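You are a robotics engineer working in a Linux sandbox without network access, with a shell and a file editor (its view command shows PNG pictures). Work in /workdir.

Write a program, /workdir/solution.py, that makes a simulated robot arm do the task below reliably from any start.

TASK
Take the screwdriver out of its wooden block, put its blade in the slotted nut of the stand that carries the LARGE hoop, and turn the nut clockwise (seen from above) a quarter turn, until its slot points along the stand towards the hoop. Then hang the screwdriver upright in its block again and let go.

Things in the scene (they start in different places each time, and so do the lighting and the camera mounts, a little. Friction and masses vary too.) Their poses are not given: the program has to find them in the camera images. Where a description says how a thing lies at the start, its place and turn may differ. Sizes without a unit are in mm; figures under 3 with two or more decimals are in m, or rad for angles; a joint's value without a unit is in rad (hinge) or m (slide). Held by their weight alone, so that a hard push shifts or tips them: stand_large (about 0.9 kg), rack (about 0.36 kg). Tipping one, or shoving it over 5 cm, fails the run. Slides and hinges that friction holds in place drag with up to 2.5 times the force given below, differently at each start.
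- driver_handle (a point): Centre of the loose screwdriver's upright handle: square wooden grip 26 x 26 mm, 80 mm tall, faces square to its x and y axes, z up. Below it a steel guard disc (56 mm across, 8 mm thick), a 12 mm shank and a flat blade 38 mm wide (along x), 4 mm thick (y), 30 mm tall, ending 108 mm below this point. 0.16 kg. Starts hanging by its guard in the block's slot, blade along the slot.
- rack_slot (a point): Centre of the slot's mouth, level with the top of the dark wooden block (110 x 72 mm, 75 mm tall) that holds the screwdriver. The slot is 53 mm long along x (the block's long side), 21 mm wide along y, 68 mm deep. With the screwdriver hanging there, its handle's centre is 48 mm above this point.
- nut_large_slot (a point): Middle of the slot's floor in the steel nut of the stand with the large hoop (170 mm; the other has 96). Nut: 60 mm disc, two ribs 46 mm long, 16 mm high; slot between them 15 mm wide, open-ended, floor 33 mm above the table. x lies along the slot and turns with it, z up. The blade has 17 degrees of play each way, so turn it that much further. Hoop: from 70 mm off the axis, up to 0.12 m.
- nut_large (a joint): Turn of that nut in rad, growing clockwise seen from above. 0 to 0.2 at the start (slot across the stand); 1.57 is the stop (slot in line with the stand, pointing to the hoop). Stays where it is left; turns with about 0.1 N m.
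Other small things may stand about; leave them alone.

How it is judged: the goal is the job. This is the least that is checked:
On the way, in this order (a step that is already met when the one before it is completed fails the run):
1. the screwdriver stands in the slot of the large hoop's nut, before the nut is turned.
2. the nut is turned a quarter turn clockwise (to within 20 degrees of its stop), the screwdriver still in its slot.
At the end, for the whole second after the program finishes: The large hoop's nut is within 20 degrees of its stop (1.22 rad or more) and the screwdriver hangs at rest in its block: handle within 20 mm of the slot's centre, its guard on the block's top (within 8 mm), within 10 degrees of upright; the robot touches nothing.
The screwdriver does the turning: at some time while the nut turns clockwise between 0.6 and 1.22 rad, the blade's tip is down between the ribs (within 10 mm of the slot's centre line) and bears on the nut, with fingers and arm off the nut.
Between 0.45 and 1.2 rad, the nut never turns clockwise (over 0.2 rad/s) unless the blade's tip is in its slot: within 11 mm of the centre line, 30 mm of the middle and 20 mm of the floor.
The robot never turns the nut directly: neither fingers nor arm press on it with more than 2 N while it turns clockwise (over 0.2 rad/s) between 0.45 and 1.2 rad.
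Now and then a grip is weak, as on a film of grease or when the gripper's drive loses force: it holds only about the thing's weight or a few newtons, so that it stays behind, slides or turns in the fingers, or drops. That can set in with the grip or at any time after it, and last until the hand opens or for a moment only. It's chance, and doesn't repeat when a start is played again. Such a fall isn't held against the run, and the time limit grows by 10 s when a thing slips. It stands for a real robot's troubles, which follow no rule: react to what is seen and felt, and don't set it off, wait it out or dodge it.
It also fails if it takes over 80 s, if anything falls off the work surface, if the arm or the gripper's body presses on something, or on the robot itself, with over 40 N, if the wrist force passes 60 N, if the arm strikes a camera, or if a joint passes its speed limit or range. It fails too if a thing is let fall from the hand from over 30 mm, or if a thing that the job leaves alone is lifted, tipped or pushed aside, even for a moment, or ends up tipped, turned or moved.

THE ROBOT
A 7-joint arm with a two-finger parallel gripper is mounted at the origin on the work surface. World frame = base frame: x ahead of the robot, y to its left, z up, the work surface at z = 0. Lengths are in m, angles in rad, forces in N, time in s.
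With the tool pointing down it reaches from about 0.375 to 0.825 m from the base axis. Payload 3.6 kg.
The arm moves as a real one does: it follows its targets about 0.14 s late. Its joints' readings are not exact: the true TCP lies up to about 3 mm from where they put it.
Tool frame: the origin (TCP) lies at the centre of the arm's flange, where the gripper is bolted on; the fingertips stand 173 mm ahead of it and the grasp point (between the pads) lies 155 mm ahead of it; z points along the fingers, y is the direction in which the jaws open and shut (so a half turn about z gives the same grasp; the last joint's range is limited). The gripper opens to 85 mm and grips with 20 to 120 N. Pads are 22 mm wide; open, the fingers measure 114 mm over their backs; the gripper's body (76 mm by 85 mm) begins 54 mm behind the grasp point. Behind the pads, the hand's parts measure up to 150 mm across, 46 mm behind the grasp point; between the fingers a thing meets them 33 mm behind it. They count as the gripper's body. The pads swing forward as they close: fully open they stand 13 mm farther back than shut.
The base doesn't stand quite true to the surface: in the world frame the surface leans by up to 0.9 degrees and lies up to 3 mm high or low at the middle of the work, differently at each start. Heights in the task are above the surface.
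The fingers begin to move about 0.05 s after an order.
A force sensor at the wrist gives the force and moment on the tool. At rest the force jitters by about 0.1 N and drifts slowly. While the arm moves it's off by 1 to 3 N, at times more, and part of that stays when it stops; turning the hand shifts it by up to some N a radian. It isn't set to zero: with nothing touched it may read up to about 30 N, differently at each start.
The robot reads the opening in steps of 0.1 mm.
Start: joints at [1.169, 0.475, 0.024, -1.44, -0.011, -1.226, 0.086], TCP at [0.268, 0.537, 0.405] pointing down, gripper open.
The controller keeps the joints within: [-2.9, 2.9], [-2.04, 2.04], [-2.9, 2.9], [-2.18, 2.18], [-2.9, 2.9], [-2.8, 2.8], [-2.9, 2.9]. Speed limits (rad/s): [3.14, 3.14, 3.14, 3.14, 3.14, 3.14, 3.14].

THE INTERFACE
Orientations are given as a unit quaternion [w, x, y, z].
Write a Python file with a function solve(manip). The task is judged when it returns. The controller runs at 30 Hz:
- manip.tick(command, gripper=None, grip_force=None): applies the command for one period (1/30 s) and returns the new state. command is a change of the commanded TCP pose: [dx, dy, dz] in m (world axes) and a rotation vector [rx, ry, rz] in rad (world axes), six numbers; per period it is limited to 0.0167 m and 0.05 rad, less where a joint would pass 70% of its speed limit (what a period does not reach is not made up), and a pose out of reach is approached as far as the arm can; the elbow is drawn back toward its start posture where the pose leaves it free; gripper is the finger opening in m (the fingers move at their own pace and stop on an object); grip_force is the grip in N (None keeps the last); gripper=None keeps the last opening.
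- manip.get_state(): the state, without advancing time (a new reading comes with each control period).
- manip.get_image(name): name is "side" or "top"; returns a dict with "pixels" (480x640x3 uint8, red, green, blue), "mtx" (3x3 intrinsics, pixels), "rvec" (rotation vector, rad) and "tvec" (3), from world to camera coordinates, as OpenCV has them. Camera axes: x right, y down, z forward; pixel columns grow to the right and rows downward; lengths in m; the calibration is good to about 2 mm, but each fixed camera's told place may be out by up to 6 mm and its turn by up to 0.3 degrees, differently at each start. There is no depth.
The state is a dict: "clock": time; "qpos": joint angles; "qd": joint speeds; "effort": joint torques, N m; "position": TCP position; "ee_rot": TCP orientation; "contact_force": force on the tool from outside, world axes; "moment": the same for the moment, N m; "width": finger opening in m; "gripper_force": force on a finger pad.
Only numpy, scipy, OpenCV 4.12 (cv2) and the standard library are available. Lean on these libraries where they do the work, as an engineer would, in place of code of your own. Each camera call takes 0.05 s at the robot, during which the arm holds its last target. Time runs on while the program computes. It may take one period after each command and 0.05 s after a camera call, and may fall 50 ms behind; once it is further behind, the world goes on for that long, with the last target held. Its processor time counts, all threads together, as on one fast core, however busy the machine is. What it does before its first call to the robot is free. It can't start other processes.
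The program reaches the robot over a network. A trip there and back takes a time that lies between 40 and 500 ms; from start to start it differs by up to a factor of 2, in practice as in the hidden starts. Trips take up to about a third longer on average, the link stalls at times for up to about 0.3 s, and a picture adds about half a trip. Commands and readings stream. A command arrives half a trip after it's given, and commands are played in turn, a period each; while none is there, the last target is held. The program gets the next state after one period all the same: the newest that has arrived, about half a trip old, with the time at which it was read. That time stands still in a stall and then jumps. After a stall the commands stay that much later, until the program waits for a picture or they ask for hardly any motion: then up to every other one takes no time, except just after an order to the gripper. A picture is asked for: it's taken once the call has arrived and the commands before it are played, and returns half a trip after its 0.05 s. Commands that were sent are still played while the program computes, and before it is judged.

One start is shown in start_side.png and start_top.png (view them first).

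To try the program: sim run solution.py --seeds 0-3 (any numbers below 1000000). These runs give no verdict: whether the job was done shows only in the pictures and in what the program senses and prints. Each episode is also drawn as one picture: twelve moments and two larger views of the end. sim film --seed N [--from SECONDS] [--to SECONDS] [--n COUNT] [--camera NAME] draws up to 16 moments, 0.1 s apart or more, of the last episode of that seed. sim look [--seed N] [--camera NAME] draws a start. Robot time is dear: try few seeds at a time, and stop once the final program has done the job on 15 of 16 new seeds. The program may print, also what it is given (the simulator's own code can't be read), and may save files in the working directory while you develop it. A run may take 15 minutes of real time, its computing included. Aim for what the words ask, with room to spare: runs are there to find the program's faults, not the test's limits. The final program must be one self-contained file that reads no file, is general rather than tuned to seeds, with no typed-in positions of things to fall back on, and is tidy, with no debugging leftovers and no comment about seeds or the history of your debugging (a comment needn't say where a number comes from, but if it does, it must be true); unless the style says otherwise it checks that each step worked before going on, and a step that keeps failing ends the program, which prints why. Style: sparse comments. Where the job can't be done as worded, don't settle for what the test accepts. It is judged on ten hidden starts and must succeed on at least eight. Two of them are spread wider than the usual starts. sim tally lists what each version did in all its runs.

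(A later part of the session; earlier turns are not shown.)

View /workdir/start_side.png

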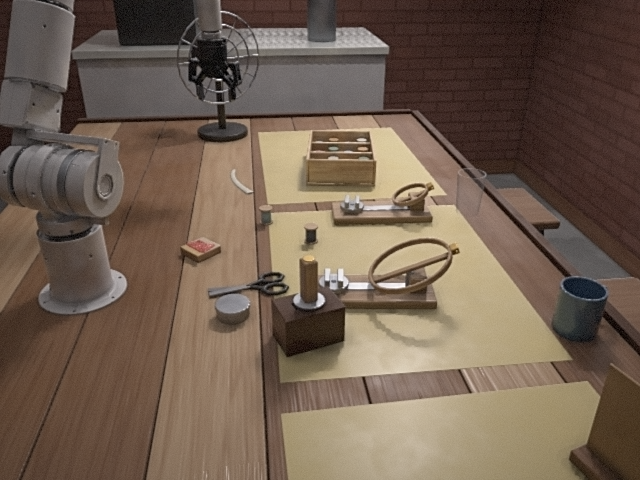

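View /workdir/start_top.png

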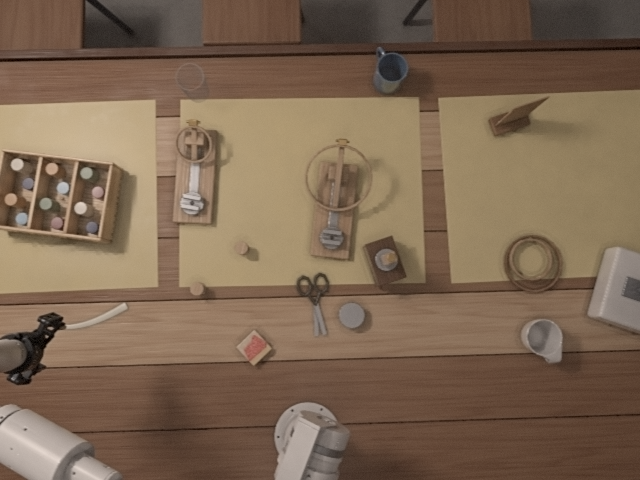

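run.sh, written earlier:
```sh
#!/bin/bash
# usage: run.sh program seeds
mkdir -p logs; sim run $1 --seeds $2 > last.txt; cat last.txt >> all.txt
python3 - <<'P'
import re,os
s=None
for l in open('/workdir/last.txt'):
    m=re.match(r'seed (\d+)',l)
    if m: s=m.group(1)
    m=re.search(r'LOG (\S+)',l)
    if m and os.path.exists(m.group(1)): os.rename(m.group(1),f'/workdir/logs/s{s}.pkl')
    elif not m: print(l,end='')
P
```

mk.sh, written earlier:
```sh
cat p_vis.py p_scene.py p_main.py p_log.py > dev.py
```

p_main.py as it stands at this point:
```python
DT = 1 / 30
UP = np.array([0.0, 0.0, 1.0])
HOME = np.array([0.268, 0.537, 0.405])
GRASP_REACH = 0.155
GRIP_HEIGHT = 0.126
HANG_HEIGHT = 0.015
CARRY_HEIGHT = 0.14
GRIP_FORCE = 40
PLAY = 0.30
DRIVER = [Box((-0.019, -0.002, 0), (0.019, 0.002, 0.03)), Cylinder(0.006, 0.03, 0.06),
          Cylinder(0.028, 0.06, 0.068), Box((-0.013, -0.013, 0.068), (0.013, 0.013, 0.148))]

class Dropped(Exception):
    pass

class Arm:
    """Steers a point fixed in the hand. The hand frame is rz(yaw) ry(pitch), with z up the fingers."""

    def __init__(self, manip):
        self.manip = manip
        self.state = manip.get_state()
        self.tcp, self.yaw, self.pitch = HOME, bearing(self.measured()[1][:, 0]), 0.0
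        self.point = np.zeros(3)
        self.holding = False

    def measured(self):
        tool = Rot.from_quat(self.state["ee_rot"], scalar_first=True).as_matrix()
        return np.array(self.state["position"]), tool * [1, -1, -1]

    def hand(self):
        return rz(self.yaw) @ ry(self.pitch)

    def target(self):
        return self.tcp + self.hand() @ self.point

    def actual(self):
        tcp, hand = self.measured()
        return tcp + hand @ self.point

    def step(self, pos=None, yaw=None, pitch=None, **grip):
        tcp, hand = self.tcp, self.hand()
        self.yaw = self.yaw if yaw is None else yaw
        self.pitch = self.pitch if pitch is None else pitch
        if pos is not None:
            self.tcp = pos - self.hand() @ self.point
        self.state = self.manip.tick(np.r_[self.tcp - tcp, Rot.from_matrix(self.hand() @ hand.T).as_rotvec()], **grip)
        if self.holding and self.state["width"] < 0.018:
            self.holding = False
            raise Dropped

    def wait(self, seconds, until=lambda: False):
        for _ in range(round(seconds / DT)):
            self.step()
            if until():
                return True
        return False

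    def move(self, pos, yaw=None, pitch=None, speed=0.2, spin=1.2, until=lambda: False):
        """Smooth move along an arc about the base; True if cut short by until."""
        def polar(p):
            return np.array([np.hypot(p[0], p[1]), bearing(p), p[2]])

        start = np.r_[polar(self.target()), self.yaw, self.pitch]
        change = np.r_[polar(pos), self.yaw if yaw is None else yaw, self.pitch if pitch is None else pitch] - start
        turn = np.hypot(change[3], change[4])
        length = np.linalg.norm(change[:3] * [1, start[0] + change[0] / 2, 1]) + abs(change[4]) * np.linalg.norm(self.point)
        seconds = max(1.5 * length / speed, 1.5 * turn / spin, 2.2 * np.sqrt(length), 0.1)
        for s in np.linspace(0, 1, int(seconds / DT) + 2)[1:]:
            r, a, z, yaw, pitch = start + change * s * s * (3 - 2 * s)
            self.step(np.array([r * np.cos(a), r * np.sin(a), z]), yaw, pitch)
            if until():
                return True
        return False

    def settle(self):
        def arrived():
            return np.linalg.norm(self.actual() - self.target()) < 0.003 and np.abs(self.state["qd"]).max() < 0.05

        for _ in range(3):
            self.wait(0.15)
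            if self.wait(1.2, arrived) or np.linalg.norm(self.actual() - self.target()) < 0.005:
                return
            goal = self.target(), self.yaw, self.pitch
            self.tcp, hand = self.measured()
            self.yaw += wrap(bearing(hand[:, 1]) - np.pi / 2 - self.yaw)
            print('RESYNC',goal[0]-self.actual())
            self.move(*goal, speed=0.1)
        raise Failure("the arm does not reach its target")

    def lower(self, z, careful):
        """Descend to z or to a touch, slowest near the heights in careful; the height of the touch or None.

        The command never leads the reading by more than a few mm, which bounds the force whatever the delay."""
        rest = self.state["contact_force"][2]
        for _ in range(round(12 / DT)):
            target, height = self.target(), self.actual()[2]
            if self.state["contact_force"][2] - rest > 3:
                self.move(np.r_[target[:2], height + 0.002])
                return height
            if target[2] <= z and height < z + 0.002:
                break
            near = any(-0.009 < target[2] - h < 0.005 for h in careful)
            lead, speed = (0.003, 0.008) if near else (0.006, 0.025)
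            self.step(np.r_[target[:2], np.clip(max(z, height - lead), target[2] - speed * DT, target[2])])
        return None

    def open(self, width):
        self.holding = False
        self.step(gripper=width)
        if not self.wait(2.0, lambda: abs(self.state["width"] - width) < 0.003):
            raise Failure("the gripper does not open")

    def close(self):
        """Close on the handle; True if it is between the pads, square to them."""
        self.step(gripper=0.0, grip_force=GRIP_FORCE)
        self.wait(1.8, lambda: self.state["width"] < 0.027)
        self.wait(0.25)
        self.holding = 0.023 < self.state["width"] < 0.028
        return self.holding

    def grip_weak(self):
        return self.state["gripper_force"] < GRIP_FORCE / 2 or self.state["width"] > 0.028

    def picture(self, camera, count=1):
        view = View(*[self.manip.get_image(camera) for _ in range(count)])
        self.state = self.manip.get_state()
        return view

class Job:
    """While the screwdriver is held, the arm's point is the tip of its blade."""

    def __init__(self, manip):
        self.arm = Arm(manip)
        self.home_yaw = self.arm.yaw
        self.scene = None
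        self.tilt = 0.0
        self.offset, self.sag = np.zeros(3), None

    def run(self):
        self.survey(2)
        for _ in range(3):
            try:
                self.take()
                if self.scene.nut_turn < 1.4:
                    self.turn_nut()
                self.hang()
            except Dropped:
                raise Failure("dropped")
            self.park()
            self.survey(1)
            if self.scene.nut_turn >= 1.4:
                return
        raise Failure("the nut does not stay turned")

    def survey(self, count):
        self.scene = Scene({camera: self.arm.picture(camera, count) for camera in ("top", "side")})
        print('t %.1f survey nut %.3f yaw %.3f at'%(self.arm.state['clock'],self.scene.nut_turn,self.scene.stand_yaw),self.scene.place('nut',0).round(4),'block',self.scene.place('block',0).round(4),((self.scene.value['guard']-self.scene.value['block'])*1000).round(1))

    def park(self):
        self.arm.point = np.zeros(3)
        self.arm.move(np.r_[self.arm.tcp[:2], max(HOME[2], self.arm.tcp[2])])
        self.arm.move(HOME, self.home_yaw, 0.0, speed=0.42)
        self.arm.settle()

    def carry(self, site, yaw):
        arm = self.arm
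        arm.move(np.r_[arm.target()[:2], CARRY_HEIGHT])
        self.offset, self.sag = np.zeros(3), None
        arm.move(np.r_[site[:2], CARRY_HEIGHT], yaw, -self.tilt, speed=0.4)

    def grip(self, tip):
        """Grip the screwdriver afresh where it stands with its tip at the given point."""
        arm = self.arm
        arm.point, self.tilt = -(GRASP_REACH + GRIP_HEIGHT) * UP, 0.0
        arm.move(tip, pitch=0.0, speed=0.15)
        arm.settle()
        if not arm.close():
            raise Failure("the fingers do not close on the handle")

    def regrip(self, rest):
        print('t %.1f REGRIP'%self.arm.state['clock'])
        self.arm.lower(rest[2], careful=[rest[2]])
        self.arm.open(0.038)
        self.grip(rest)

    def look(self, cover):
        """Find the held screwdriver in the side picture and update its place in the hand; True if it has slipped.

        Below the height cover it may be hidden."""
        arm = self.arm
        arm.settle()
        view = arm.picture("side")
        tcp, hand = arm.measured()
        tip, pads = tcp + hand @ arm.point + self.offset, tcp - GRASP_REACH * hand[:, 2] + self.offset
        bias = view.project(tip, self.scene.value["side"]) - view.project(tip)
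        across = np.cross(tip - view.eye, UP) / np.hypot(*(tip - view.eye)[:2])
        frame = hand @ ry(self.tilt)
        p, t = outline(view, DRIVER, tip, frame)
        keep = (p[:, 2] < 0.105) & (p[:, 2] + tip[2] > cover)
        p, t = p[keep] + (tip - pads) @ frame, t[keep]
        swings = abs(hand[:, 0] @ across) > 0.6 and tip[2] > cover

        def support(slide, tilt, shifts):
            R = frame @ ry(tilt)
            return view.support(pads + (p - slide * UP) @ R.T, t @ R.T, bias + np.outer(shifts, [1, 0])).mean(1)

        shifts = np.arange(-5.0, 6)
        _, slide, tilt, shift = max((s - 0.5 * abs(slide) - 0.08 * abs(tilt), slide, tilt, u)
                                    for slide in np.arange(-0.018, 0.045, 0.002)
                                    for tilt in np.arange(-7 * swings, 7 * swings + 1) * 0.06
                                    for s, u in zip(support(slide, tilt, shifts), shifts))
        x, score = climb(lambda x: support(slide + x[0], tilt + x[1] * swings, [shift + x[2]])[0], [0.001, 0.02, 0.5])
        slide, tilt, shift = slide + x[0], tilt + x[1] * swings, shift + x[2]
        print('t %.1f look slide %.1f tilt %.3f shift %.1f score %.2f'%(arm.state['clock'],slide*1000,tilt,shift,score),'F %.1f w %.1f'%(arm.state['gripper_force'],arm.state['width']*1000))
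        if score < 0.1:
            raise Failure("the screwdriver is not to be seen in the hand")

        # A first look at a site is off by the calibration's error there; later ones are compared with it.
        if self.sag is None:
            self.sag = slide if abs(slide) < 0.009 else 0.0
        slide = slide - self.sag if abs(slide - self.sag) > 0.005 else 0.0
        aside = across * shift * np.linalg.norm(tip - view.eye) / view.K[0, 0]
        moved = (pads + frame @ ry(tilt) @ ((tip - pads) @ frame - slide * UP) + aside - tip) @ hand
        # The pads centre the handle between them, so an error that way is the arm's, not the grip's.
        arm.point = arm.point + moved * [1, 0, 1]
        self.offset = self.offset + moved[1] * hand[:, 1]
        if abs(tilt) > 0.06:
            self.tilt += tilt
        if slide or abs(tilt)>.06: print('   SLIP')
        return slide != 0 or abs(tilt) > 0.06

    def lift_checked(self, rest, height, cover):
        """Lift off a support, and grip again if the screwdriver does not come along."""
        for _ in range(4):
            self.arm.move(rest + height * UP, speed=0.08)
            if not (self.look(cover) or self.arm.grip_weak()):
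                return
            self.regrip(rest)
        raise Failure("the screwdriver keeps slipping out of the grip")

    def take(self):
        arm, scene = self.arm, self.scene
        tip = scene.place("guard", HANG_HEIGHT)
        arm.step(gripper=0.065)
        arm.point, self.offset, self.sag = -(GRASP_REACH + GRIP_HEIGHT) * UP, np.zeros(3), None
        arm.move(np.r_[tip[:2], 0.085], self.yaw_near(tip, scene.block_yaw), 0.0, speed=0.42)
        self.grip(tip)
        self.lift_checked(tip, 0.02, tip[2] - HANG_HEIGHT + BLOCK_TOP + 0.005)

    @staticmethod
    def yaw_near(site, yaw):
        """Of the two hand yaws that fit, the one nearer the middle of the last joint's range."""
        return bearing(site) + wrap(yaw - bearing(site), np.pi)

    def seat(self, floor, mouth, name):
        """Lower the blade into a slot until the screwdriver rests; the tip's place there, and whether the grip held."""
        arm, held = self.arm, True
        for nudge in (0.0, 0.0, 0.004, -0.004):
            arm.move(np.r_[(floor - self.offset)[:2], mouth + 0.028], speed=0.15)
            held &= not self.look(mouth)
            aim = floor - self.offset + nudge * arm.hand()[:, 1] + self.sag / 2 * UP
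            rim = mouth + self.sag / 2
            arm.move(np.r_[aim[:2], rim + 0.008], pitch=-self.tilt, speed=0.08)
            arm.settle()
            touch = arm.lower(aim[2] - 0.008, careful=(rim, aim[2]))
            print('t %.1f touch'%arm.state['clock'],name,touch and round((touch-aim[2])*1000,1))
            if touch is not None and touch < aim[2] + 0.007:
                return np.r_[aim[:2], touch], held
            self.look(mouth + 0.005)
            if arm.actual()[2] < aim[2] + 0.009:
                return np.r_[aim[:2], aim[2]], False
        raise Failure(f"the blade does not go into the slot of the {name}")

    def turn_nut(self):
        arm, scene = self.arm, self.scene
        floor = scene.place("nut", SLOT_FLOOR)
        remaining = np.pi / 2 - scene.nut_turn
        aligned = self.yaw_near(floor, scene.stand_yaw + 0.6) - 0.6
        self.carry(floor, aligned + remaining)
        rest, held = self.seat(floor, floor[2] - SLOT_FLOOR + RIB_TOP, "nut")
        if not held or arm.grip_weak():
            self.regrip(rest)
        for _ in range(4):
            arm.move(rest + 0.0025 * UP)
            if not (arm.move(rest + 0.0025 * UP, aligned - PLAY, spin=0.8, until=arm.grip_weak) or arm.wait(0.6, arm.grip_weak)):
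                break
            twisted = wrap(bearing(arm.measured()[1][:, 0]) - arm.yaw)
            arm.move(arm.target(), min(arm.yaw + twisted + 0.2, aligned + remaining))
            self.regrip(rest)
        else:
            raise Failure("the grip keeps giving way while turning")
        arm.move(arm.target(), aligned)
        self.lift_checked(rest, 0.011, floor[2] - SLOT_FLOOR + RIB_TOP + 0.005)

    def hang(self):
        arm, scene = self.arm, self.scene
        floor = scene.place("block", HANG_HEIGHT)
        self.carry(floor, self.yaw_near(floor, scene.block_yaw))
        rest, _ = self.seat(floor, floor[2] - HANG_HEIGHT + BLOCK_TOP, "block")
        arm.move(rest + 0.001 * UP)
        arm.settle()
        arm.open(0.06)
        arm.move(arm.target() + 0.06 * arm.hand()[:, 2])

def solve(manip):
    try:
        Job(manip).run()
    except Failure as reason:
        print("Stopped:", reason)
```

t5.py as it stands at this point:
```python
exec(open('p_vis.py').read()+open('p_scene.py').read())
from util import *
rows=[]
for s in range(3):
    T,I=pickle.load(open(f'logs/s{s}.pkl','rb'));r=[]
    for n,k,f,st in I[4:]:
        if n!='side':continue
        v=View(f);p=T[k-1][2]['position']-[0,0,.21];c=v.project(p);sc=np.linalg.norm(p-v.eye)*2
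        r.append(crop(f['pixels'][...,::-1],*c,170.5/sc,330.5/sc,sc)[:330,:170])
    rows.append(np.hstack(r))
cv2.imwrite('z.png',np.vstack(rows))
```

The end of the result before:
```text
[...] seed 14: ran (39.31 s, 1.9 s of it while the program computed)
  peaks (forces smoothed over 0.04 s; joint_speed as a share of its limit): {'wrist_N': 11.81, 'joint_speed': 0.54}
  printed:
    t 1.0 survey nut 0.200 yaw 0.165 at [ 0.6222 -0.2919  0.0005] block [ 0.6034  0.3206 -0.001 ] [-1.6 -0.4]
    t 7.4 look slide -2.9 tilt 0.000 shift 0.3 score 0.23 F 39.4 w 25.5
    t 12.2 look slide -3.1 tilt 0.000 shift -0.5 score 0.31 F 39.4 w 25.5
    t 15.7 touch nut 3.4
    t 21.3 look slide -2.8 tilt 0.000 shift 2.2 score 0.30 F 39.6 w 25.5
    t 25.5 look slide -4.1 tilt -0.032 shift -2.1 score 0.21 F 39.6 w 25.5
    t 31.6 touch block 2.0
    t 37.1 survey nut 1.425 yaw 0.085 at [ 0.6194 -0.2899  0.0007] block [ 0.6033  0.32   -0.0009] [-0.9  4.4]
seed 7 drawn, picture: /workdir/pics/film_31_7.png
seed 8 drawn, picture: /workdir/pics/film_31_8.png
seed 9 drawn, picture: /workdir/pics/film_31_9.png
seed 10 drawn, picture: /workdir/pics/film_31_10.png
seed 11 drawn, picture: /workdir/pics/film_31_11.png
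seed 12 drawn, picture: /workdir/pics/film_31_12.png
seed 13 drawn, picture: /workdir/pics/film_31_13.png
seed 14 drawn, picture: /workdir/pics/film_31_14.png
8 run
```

```bash
cd /workdir; python3 plot.py 11 9 27; python3 plot.py 7 12 21 z2.png
```

View /workdir/z.png

View /workdir/z2.png

View /workdir/pics/film_31_11.png

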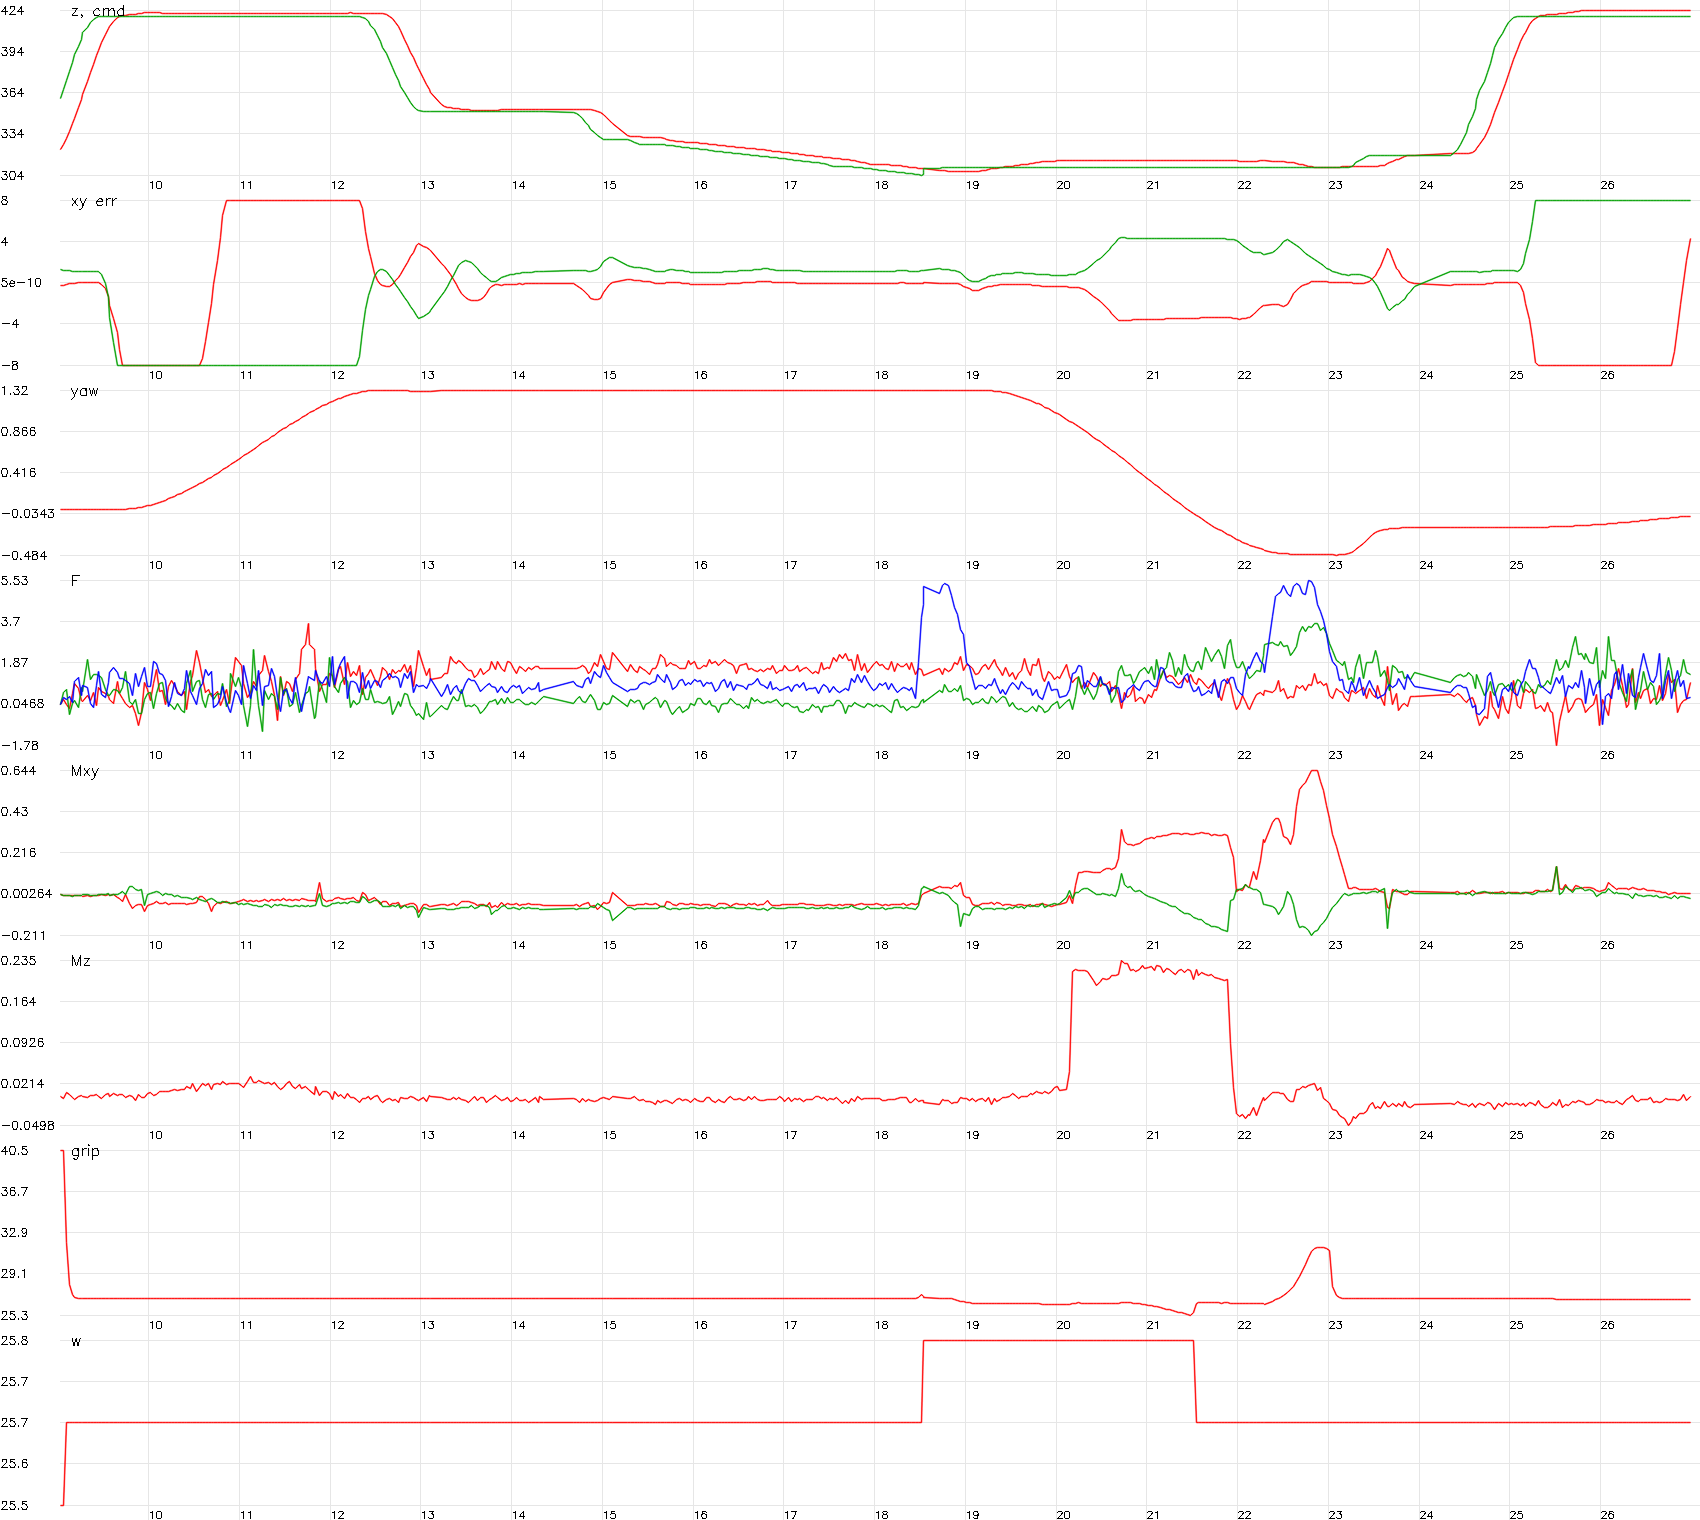

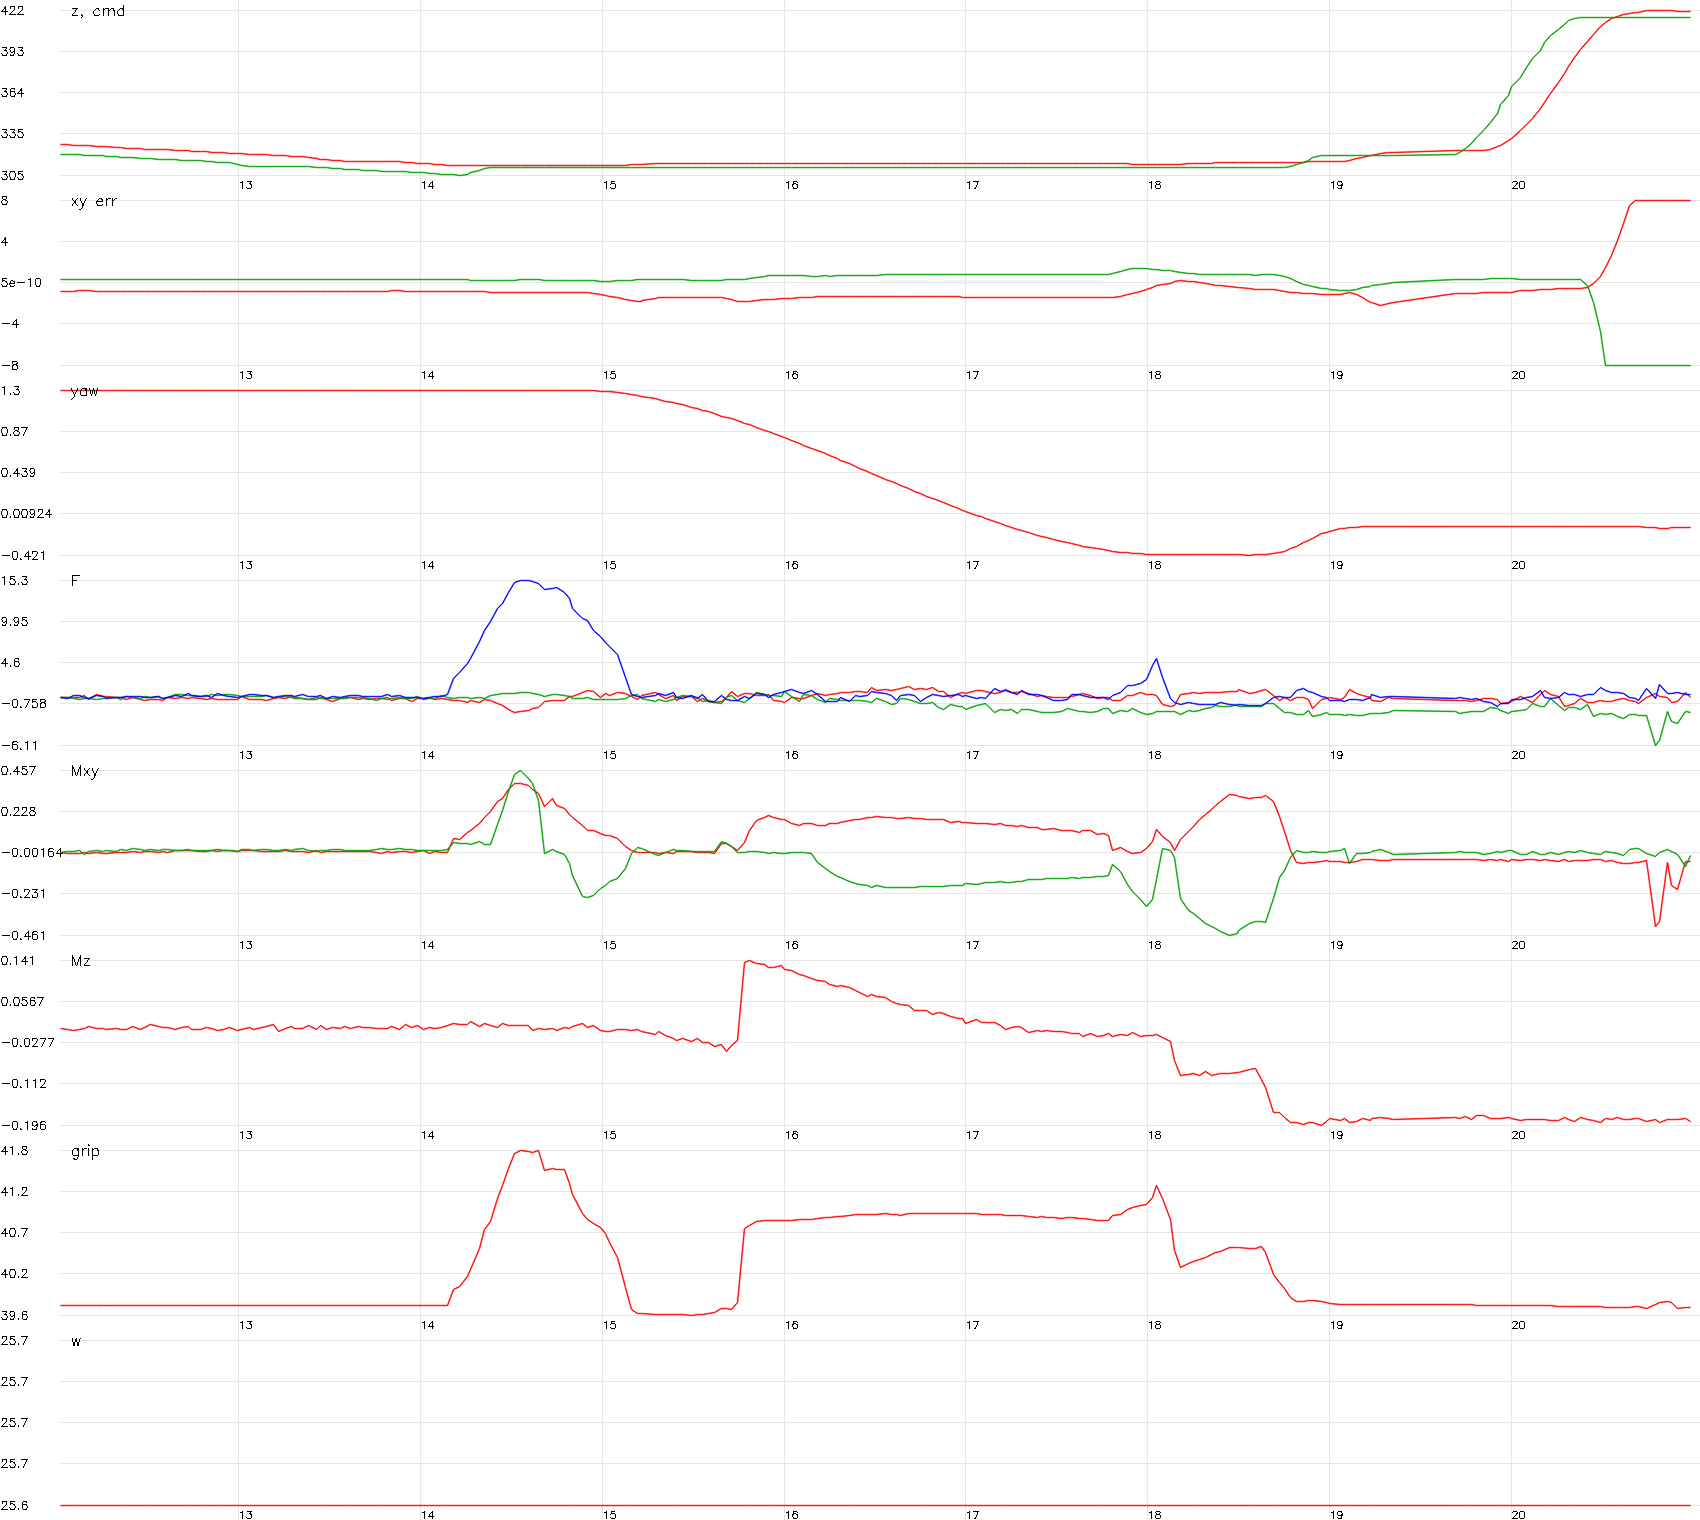

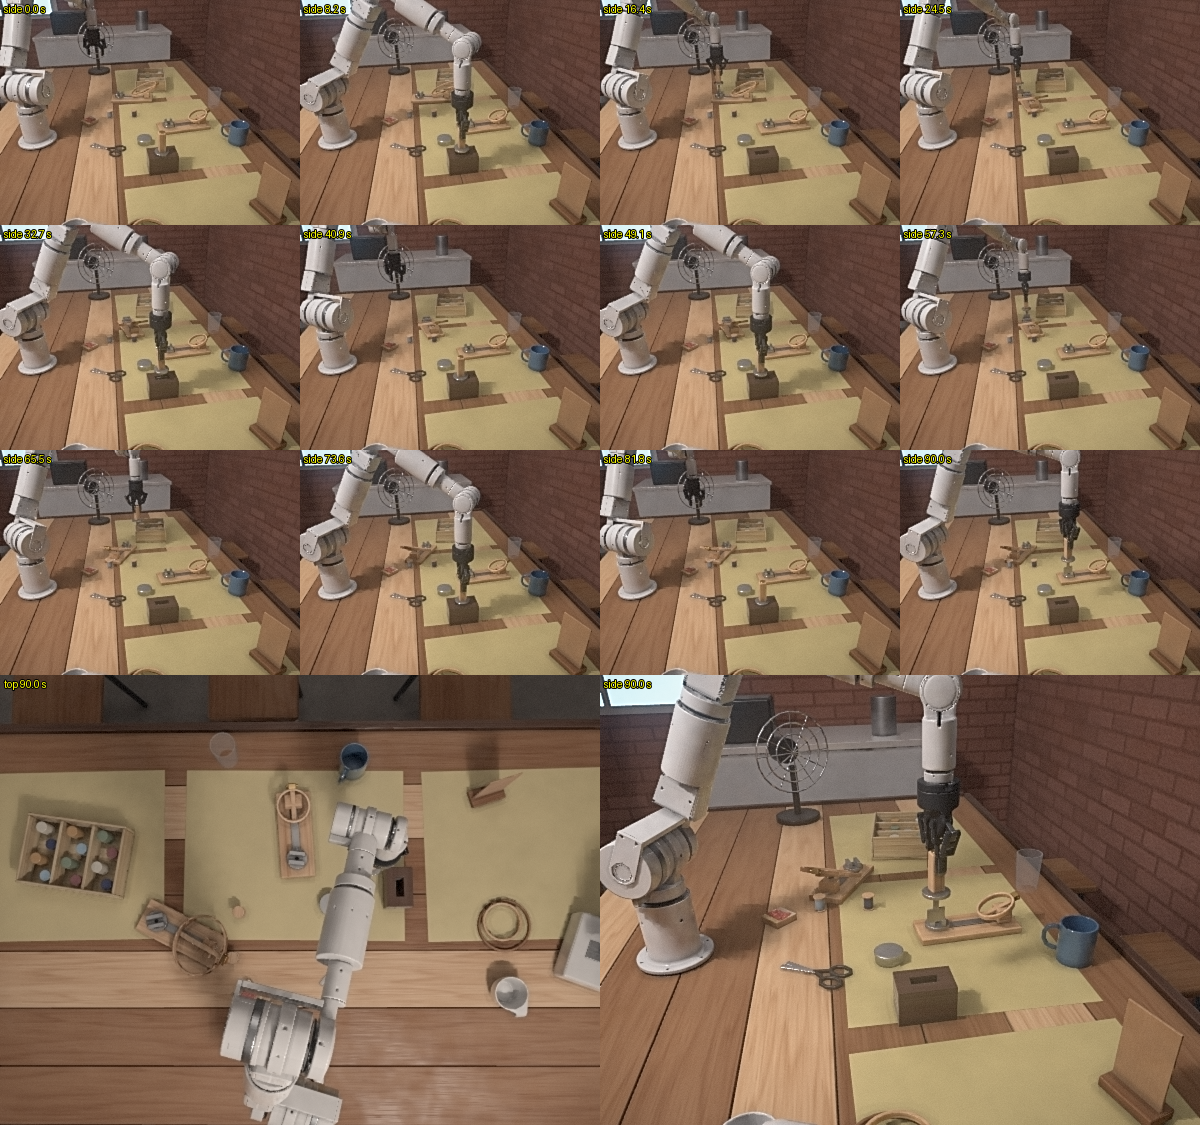

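```bash
cd /workdir; python3 - <<'E'
s=open('p_main.py').read()
def rep(a,b,new):
    global s
    i=s.index(a);j=s.index(b,i);s=s[:i]+new+s[j:]
s=s.replace('GRIP_FORCE = 40','GRIP_FORCE = 60\nPRESS_FORCE = 18')
s=s.replace('< GRIP_FORCE / 2 or','< GRIP_FORCE / 4 or')
rep('    def open(','    def open(','''    def screw(self, floor, goal, unloaded):
        """Press the blade on the floor and turn clockwise to the yaw goal; False if the grip gives way.

        The push keeps the stand from turning with a stiff nut."""
        rate, done = 0.0, 0.0
        for _ in range(round(14 / DT)):
            push, height = self.state["contact_force"][2] - unloaded, self.actual()[2]
            if self.grip_weak() or height < floor[2] - 0.005:
                return False
            z = self.target()[2] + np.clip(0.0002 * (push - PRESS_FORCE), -0.004, 0.008) * DT
            wanted = min(0.7, 0.05 + 2.5 * (self.yaw - goal)) * np.clip(2 * push / PRESS_FORCE - 0.7, 0, 1)
            rate = min(wanted, rate + 1.5 * DT)
            self.step(np.r_[floor[:2], max(z, height - 0.006)], max(goal, self.yaw - rate * DT))
            done += DT * (self.yaw <= goal)
            if done > 0.5:
                return True
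        return False

''')
s=s.replace('''        rest = self.state["contact_force"][2]
        for _ in range(round(12''','''        self.unloaded = self.state["contact_force"][2]
        for _ in range(round(12''').replace('[2] - rest > 3','[2] - self.unloaded > 3').replace('goal, unloaded):','goal):').replace('[2] - unloaded,','[2] - self.unloaded,')
s=s.replace("        self.holding = False\n\n    def measured","        self.holding = False\n        self.unloaded = 0.0\n\n    def measured")
rep('        if not held or arm.grip_weak():','        self.lift_checked(rest, 0.011','''        if not held:
            self.regrip(rest)
        square = aligned
        for _ in range(5):
            turned = arm.screw(rest, aligned - PLAY)
            print('t %.1f screw'%arm.state['clock'],turned)
            if turned:
                arm.move(rest + 0.003 * UP, speed=0.03)
                was, aligned = aligned, square + scene.stand_swing(arm.picture("side"))
                print('   swing %.3f'%(aligned-square))
                if aligned > was - 0.05:
                    break
            else:
                behind = wrap(bearing(arm.measured()[1][:, 1]) - np.pi / 2 - arm.yaw)
                arm.move(np.r_[rest[:2], min(arm.actual()[2] + 0.001, rest[2])], min(arm.yaw + behind + 0.1, square + remaining))
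                arm.open(0.038)
                print('t %.1f REGRIP'%self.arm.state['clock'])
                self.grip(rest)
        else:
            raise Failure("the nut does not reach its stop")
        arm.wait(0.2)
        arm.move(arm.target(), arm.yaw + PLAY)
''')
open('p_main.py','w').write(s)
s=open('p_scene.py').read()
s+='''
    def stand_swing(self, side):
        """How far the large hoop's stand has turned on the table since the survey."""
        nut = self.apparent("side", self.place("nut", SLOT_FLOOR))
        before, after = (fit(view, BOARD + LARGE_HOOP, nut, self.stand_yaw, np.arange(-0.3, 0.06, 0.03), reach=4)[1]
                         for view in (self.views["side"], side))
        return after - before
'''
open('p_scene.py','w').write(s)
E
sh mk.sh; ./run.sh dev.py 7,11,14,3 ; python3 plot.py 11 14 32; python3 plot.py 7 12 25 z2.png
```

View /workdir/z.png

```text
seed 7: ran (37.87 s, 1.79 s of it while the program computed)
  peaks (forces smoothed over 0.04 s; joint_speed as a share of its limit): {'wrist_N': 27.03, 'joint_speed': 0.53}
  printed:
    t 0.8 survey nut 0.150 yaw -0.121 at [ 0.6655 -0.0323 -0.001 ] block [0.4343 0.3146 0.0019] [ 0.4 -1.1]
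    t 6.2 look slide -4.0 tilt 0.000 shift 0.5 score 0.24 F 58.8 w 25.4
    t 10.0 look slide -1.4 tilt 0.000 shift -1.0 score 0.38 F 62.8 w 25.4
    t 14.1 touch nut 3.0
    t 19.5 screw True
       swing 0.013
    t 21.6 look slide -1.1 tilt 0.000 shift 0.1 score 0.35 F 62.8 w 25.4
    t 24.9 look slide 0.3 tilt -0.012 shift -1.6 score 0.29 F 62.8 w 25.4
    t 30.7 touch block 2.4
    t 35.8 survey nut 1.575 yaw -0.157 at [ 0.6639 -0.0284 -0.0006] block [0.4341 0.3139 0.0021] [0.7 2. ]
seed 11: ran (45.53 s, 1.83 s of it while the program computed)
  peaks (forces smoothed over 0.04 s; joint_speed as a share of its limit): {'wrist_N': 31.56, 'joint_speed': 0.26}
  printed:
    t 0.9 survey nut 0.075 yaw -0.185 at [ 0.3924  0.398  -0.0057] block [ 0.5259 -0.2927 -0.0002] [-2.5 -2.8]
    t 8.8 look slide -0.9 tilt 0.000 shift 0.3 score 0.29 F 58.7 w 25.4
    t 14.8 look slide -1.7 tilt 0.000 shift -0.8 score 0.24 F 58.7 w 25.4
    t 18.9 touch nut 1.6
    t 24.1 screw True
       swing -0.025
    t 26.0 look slide -1.3 tilt 0.000 shift -0.4 score 0.20 F 58.9 w 25.4
    t 30.5 look slide -3.6 tilt -0.004 shift 1.2 score 0.30 F 58.8 w 25.4
    t 36.3 touch block 1.3
    t 43.4 survey nut 1.550 yaw -0.197 at [ 0.3921  0.3983 -0.0055] block [ 0.5261 -0.2928 -0.0001] [-1.1  0.4]
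seed 14: ran (41.33 s, 1.79 s of it while the program computed)
  peaks (forces smoothed over 0.04 s; joint_speed as a share of its limit): {'wrist_N': 26.61, 'joint_speed': 0.54}
  printed:
    t 1.1 survey nut 0.200 yaw 0.165 at [ 0.622  -0.292   0.0005] block [ 0.6033  0.3205 -0.001 ] [-1.6 -0.3]
    t 7.4 look slide -2.7 tilt 0.000 shift 0.3 score 0.23 F 58.9 w 25.4
    t 12.1 look slide -3.2 tilt 0.000 shift -0.3 score 0.32 F 58.9 w 25.4
    t 15.6 touch nut 3.5
    t 20.8 screw True
       swing -0.001
    t 23.0 look slide -3.1 tilt 0.000 shift 2.1 score 0.30 F 59.0 w 25.4
    t 27.3 look slide -3.2 tilt -0.017 shift -1.7 score 0.21 F 58.9 w 25.4
    t 33.7 touch block 1.5
    t 39.3 survey nut 1.525 yaw 0.148 at [ 0.6198 -0.2885  0.0033] block [ 0.6033  0.3203 -0.0013] [0.5 4.1]
seed 3: ran (41.18 s, 1.78 s of it while the program computed)
  peaks (forces smoothed over 0.04 s; joint_speed as a share of its limit): {'wrist_N': 28.59, 'joint_speed': 0.46}
  printed:
    t 0.9 survey nut 0.150 yaw 0.033 at [ 0.4648 -0.3687 -0.    ] block [ 0.3736  0.347  -0.0033] [-0.1  1.8]
    t 5.8 look slide -2.5 tilt 0.000 shift 0.3 score 0.19 F 58.7 w 25.4
    t 10.8 look slide -6.6 tilt 0.000 shift 0.5 score 0.43 F 58.7 w 25.4
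    t 15.3 touch nut -3.9
    t 20.6 screw True
       swing -0.000
    t 22.6 look slide -5.3 tilt 0.000 shift 0.6 score 0.35 F 58.8 w 25.4
    t 27.8 look slide 0.1 tilt 0.009 shift 0.1 score 0.29 F 58.7 w 25.4
    t 34.2 touch block -2.0
    t 39.1 survey nut 1.575 yaw 0.028 at [ 0.4646 -0.3687  0.0002] block [ 0.3738  0.3466 -0.0052] [-0.5  0.7]
seed 3 drawn, picture: /workdir/pics/film_35_3.png
seed 7 drawn, picture: /workdir/pics/film_35_7.png
seed 11 drawn, picture: /workdir/pics/film_35_11.png
seed 14 drawn, picture: /workdir/pics/film_35_14.png
4 run
```

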